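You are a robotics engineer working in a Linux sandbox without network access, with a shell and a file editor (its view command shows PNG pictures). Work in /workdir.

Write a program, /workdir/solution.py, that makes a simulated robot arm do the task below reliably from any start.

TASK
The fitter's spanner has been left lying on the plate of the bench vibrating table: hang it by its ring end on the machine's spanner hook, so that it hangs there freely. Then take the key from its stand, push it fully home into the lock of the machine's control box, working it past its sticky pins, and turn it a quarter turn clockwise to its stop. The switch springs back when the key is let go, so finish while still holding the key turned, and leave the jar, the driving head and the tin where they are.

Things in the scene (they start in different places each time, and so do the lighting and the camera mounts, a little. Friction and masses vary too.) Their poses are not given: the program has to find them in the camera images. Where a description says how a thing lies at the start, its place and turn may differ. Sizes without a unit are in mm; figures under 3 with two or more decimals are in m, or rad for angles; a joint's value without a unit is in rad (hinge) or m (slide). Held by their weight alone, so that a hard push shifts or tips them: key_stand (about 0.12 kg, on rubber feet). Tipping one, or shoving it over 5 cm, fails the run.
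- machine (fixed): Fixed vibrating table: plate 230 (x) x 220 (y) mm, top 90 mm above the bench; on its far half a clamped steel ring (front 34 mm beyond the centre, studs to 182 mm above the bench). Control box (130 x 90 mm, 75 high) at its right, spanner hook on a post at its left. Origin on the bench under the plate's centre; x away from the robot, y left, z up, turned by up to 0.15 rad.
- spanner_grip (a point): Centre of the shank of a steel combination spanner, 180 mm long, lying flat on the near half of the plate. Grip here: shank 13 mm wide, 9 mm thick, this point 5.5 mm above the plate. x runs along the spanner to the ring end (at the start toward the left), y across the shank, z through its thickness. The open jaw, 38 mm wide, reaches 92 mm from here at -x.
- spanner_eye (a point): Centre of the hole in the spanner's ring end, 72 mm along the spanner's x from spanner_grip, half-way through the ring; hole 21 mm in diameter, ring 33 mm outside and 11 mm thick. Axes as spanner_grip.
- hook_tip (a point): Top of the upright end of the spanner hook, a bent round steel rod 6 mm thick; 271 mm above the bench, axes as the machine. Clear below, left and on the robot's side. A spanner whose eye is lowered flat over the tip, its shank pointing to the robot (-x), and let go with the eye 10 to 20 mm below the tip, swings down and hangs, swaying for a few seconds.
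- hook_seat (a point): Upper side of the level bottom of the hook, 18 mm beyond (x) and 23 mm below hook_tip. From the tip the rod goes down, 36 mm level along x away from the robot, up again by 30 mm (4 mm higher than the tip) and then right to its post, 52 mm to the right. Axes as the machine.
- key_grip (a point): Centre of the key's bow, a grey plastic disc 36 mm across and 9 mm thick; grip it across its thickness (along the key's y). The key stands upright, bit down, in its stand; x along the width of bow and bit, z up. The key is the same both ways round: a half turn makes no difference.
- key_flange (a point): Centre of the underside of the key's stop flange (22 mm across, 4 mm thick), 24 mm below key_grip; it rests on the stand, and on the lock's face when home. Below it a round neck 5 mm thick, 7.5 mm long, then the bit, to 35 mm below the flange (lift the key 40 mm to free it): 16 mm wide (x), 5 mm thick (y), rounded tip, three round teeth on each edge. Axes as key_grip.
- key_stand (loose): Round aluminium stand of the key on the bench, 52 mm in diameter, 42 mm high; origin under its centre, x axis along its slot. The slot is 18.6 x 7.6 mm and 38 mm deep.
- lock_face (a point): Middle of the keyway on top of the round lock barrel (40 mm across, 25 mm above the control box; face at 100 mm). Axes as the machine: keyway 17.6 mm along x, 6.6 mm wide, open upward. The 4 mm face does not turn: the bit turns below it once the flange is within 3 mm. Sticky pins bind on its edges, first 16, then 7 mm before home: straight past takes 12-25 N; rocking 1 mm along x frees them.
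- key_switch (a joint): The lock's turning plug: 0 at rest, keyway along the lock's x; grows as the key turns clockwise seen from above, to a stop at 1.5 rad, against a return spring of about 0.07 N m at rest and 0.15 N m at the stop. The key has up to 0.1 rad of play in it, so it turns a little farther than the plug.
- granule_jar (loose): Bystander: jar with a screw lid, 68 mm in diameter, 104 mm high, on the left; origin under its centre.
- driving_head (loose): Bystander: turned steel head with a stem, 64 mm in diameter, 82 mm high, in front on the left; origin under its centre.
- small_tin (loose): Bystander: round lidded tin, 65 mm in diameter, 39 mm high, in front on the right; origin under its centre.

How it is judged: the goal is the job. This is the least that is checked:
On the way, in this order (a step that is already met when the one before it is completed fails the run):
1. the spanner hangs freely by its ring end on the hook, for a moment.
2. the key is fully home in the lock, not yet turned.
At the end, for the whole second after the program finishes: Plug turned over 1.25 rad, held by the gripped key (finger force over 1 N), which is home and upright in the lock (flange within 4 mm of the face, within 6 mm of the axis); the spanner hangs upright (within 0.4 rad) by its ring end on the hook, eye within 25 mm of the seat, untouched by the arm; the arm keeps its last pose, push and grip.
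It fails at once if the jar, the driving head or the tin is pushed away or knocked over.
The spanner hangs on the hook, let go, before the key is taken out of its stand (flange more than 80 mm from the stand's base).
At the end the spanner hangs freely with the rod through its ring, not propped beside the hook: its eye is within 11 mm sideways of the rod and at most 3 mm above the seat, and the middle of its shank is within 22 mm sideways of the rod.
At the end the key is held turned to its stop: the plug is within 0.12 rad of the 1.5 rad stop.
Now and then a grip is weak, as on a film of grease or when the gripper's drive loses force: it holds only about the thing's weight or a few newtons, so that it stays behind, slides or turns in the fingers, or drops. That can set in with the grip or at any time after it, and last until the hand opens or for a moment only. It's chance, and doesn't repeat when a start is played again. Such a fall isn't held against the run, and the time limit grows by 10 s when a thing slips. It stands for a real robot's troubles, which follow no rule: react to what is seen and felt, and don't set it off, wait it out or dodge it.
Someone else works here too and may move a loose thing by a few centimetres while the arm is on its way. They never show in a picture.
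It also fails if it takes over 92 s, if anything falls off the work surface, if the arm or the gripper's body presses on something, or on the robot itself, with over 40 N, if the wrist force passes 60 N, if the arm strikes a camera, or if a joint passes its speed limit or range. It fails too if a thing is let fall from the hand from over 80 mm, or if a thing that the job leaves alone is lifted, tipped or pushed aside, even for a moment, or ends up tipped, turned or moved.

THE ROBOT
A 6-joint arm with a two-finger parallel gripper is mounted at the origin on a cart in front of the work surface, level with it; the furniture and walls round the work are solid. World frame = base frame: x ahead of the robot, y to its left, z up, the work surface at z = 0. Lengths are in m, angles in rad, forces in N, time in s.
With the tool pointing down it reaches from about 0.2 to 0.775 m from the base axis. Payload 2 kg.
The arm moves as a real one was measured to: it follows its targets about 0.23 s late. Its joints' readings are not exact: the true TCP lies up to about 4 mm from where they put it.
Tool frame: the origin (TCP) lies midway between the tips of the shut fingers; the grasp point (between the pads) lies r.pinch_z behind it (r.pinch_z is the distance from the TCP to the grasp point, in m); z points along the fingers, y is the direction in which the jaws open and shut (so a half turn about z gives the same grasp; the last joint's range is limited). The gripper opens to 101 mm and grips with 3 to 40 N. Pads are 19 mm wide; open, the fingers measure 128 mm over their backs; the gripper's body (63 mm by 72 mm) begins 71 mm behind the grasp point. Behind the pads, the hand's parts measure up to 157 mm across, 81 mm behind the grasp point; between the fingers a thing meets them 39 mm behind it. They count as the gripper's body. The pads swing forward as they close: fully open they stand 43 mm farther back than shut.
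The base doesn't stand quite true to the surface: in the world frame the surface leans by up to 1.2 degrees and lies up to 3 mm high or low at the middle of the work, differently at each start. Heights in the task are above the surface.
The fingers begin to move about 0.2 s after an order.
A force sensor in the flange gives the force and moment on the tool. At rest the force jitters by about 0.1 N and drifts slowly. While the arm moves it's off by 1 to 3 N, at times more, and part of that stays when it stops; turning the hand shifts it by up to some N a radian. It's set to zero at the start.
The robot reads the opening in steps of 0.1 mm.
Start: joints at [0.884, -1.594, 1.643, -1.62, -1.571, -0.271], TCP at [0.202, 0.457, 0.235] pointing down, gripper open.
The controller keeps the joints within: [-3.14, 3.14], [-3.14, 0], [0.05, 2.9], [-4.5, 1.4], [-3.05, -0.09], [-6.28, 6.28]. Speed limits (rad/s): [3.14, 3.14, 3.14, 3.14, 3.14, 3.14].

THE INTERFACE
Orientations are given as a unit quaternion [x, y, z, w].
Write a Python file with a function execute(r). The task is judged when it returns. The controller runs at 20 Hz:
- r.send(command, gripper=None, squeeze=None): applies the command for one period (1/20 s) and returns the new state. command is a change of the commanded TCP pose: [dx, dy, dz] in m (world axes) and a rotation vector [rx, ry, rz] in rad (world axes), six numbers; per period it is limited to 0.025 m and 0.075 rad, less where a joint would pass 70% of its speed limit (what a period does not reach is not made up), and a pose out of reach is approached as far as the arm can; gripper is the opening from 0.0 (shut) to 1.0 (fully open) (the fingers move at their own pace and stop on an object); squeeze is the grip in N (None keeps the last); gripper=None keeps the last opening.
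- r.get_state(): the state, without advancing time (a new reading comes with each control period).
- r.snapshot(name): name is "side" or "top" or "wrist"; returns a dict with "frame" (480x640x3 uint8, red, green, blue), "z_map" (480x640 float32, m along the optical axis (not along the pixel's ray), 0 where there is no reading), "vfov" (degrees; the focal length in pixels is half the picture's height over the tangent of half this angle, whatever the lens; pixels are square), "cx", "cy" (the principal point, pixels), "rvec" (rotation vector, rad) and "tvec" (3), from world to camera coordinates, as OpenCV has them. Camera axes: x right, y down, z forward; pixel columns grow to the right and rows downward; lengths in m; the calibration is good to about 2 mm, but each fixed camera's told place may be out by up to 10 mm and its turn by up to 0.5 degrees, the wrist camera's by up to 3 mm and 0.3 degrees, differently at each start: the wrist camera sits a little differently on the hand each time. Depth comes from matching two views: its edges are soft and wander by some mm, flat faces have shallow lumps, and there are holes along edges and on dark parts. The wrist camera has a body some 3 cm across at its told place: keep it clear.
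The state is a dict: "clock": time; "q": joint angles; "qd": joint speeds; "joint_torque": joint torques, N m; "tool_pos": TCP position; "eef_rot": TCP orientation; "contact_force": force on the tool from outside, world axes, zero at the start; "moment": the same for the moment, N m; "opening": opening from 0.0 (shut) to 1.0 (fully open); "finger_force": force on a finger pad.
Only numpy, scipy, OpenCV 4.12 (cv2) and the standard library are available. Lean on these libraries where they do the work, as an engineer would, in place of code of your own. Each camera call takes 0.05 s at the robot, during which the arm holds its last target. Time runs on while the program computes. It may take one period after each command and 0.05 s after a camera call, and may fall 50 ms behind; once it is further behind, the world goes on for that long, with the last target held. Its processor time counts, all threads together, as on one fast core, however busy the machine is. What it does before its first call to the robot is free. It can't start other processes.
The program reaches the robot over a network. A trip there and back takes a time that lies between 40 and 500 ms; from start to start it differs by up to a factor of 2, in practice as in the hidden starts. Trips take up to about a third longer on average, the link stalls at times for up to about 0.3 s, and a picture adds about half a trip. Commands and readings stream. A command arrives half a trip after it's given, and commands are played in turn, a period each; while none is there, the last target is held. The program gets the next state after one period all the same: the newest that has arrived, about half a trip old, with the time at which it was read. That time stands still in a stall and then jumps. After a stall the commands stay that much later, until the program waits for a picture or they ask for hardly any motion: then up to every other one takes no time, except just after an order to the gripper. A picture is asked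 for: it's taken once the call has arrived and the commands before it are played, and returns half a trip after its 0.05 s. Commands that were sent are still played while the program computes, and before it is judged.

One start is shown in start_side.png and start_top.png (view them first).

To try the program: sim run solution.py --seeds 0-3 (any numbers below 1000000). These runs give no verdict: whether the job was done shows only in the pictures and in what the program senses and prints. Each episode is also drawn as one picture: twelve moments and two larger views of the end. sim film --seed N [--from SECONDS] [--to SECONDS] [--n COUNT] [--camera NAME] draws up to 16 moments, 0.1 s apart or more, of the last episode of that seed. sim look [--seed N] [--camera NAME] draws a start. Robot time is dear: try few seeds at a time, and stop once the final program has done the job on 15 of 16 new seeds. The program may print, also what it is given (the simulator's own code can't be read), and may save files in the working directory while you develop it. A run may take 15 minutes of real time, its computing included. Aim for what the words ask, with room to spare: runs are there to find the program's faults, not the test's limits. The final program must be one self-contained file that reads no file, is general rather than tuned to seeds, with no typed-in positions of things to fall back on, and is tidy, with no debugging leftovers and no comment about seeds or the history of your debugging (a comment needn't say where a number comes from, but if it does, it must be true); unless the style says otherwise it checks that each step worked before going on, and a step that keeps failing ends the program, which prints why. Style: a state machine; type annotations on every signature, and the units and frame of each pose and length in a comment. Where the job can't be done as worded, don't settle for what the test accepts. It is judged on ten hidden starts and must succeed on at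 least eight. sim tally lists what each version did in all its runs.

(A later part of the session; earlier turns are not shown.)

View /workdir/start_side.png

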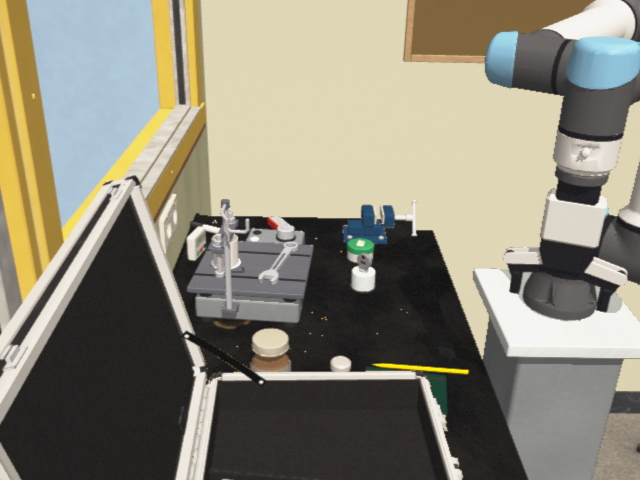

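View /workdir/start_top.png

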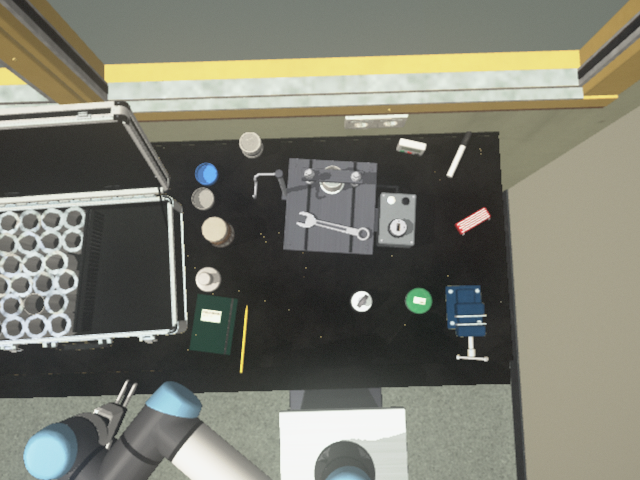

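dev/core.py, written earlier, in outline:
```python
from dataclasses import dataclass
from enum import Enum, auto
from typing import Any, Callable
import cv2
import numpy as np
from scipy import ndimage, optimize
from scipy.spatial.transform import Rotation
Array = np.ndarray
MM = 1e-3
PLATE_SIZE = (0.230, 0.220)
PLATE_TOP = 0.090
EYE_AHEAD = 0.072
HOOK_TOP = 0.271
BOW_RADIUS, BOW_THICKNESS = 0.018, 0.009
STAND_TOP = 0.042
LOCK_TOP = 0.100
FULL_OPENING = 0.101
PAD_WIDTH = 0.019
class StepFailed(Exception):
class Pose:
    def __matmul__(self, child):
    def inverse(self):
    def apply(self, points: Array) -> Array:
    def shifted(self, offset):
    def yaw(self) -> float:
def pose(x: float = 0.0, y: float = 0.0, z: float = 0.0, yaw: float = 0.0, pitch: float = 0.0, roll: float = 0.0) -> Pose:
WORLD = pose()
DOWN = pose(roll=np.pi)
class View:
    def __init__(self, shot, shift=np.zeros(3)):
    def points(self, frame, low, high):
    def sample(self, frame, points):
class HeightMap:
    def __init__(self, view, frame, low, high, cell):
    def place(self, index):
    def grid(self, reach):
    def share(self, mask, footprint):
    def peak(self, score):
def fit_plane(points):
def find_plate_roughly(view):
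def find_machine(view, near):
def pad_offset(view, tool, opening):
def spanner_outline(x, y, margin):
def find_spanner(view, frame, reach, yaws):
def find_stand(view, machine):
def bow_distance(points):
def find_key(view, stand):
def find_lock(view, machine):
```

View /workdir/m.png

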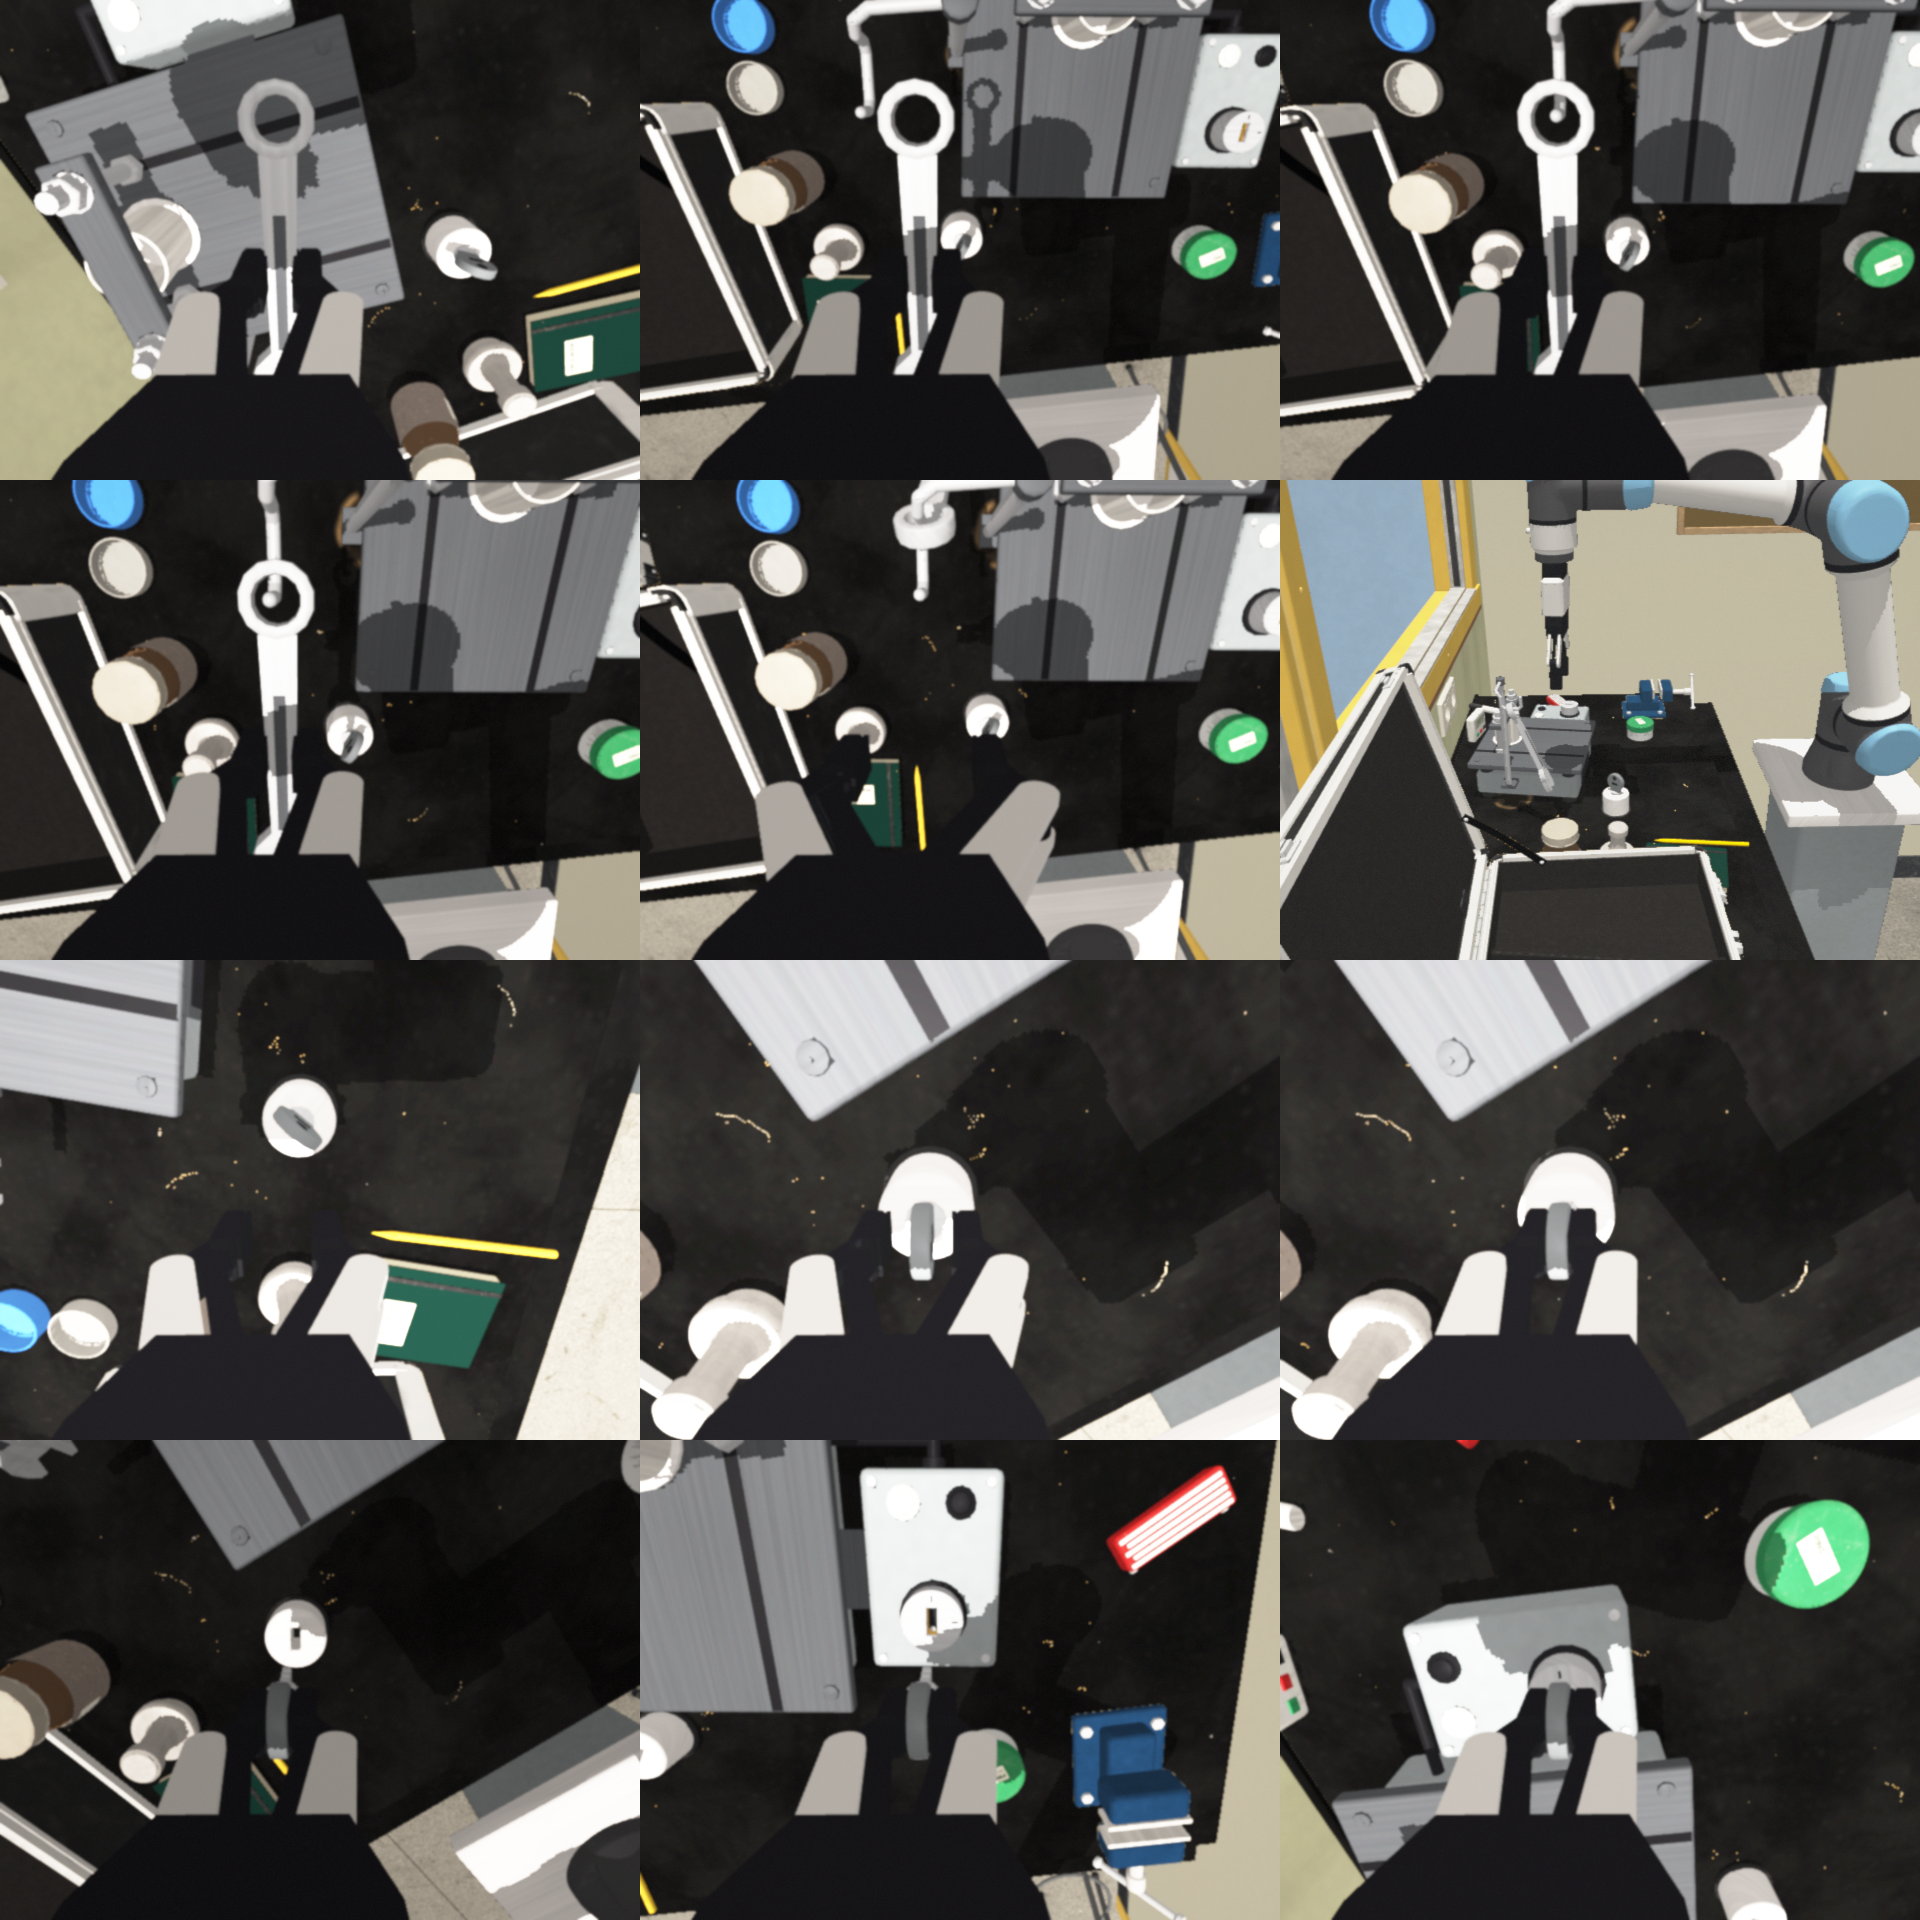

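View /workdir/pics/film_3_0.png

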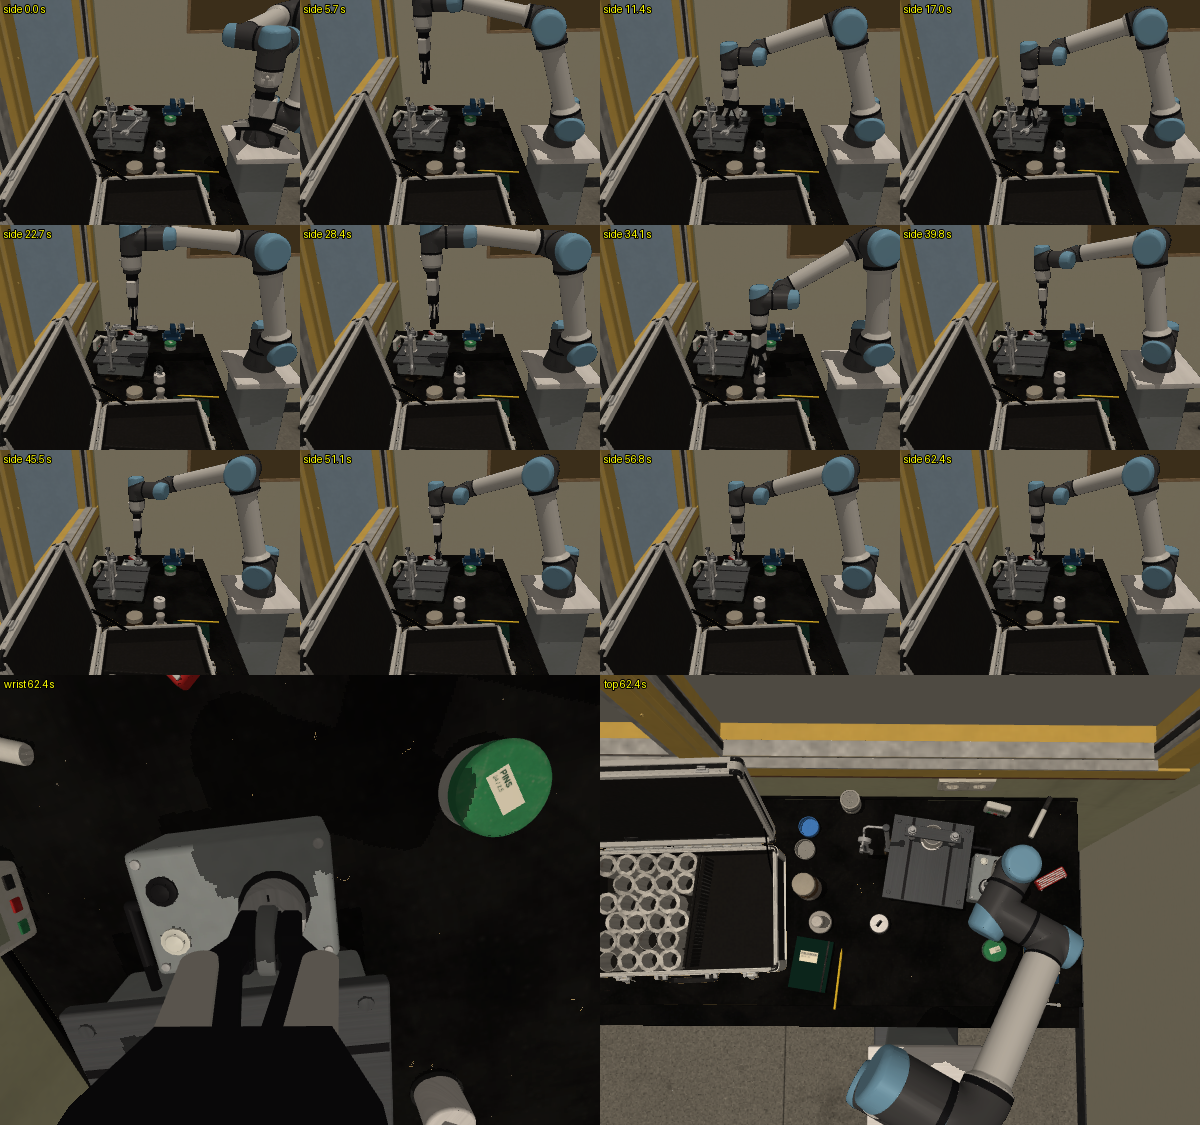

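```bash
cd /workdir; cat > dev/t3.py <<'E'
import sys; sys.path.insert(0,'dev')
from core import *
import pickle
d=pickle.load(open('data/e1.pkl','rb'))
def tool(w): return Pose(w['s']['tool_pos'],Rotation.from_quat(w['s']['eef_rot']).as_matrix())
V=lambda k: View(d[k],tool(d[k]).axes@d['shift'])
def plot(T,c0=(0,0,0),s=4):
    T=(T-c0)*1000; a=np.zeros((480,960,3),np.uint8)
    for i in range(-60,61,10):
        for o in (240,720): cv2.line(a,(o+i*s,0),(o+i*s,480),(40,40,40) if i else (90,90,90))
        cv2.line(a,(0,240+i*s),(960,240+i*s),(40,40,40) if i else (90,90,90))
    for p in T:
        cv2.circle(a,(int(240+p[0]*s),int(240+p[2]*s)),0,(0,255,255) if abs(p[1])<3 else (255,128,0)); cv2.circle(a,(int(720+p[1]*s),int(240+p[2]*s)),0,(0,255,255))
    return a
ims=[plot(V(k).points(tool(d[k]),(-.03,-.013,-.05),(.04,.013,.058))) for k in ('key_held','lock','home','key_open')]
m=Pose(*d['m'])@pose(-.0195,.167,.271)@DOWN
ims+=[plot(V(k).points(m,(-.05,-.06,-.012),(.06,.06,.06))) for k in ('hung','hook','over')]
ims+=[plot(V('hook').points(tool(d['hook']),(.012,-.022,-.06),(.12,.022,.06)),(.06,0,0))]
cv2.imwrite('m.png',np.vstack([np.hstack(ims[i:i+2]) for i in range(0,8,2)]))
E
python3 dev/t3.py; sim film --seed 0 --from 25.5 --to 45 --n 16 --camera side
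```

View /workdir/m.png

```text
picture: /workdir/pics/part_0_0.png
```

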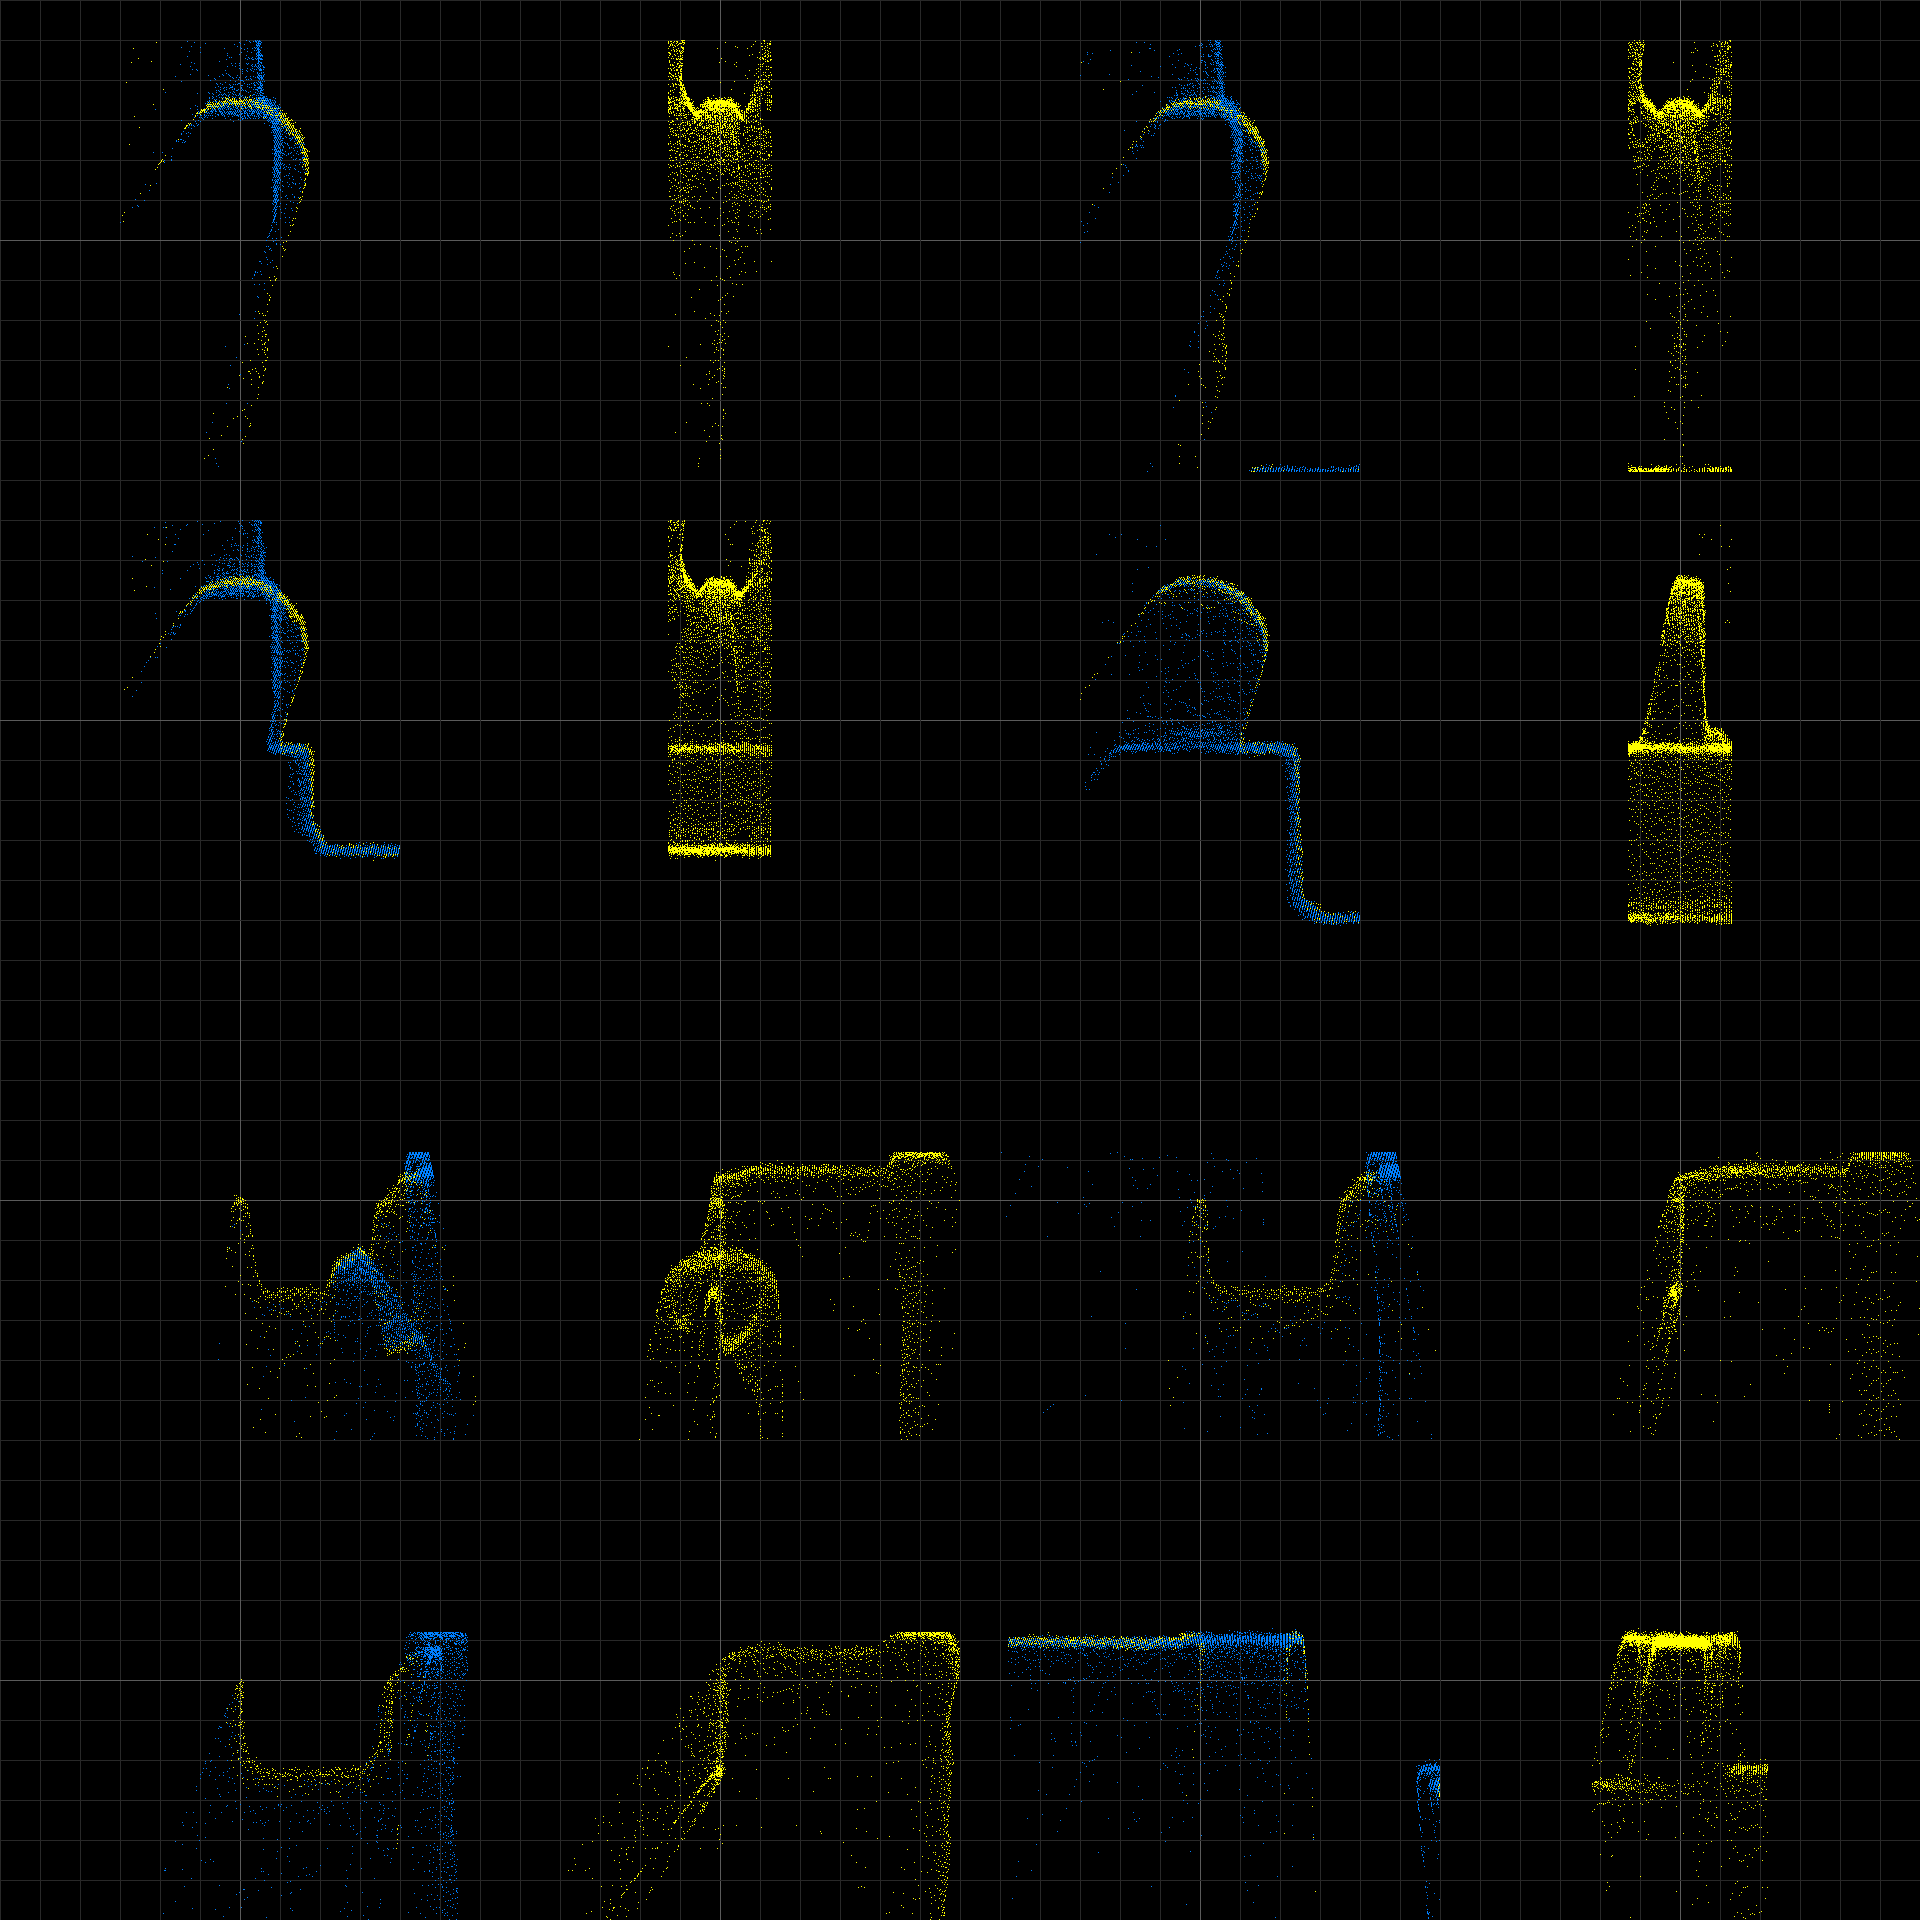

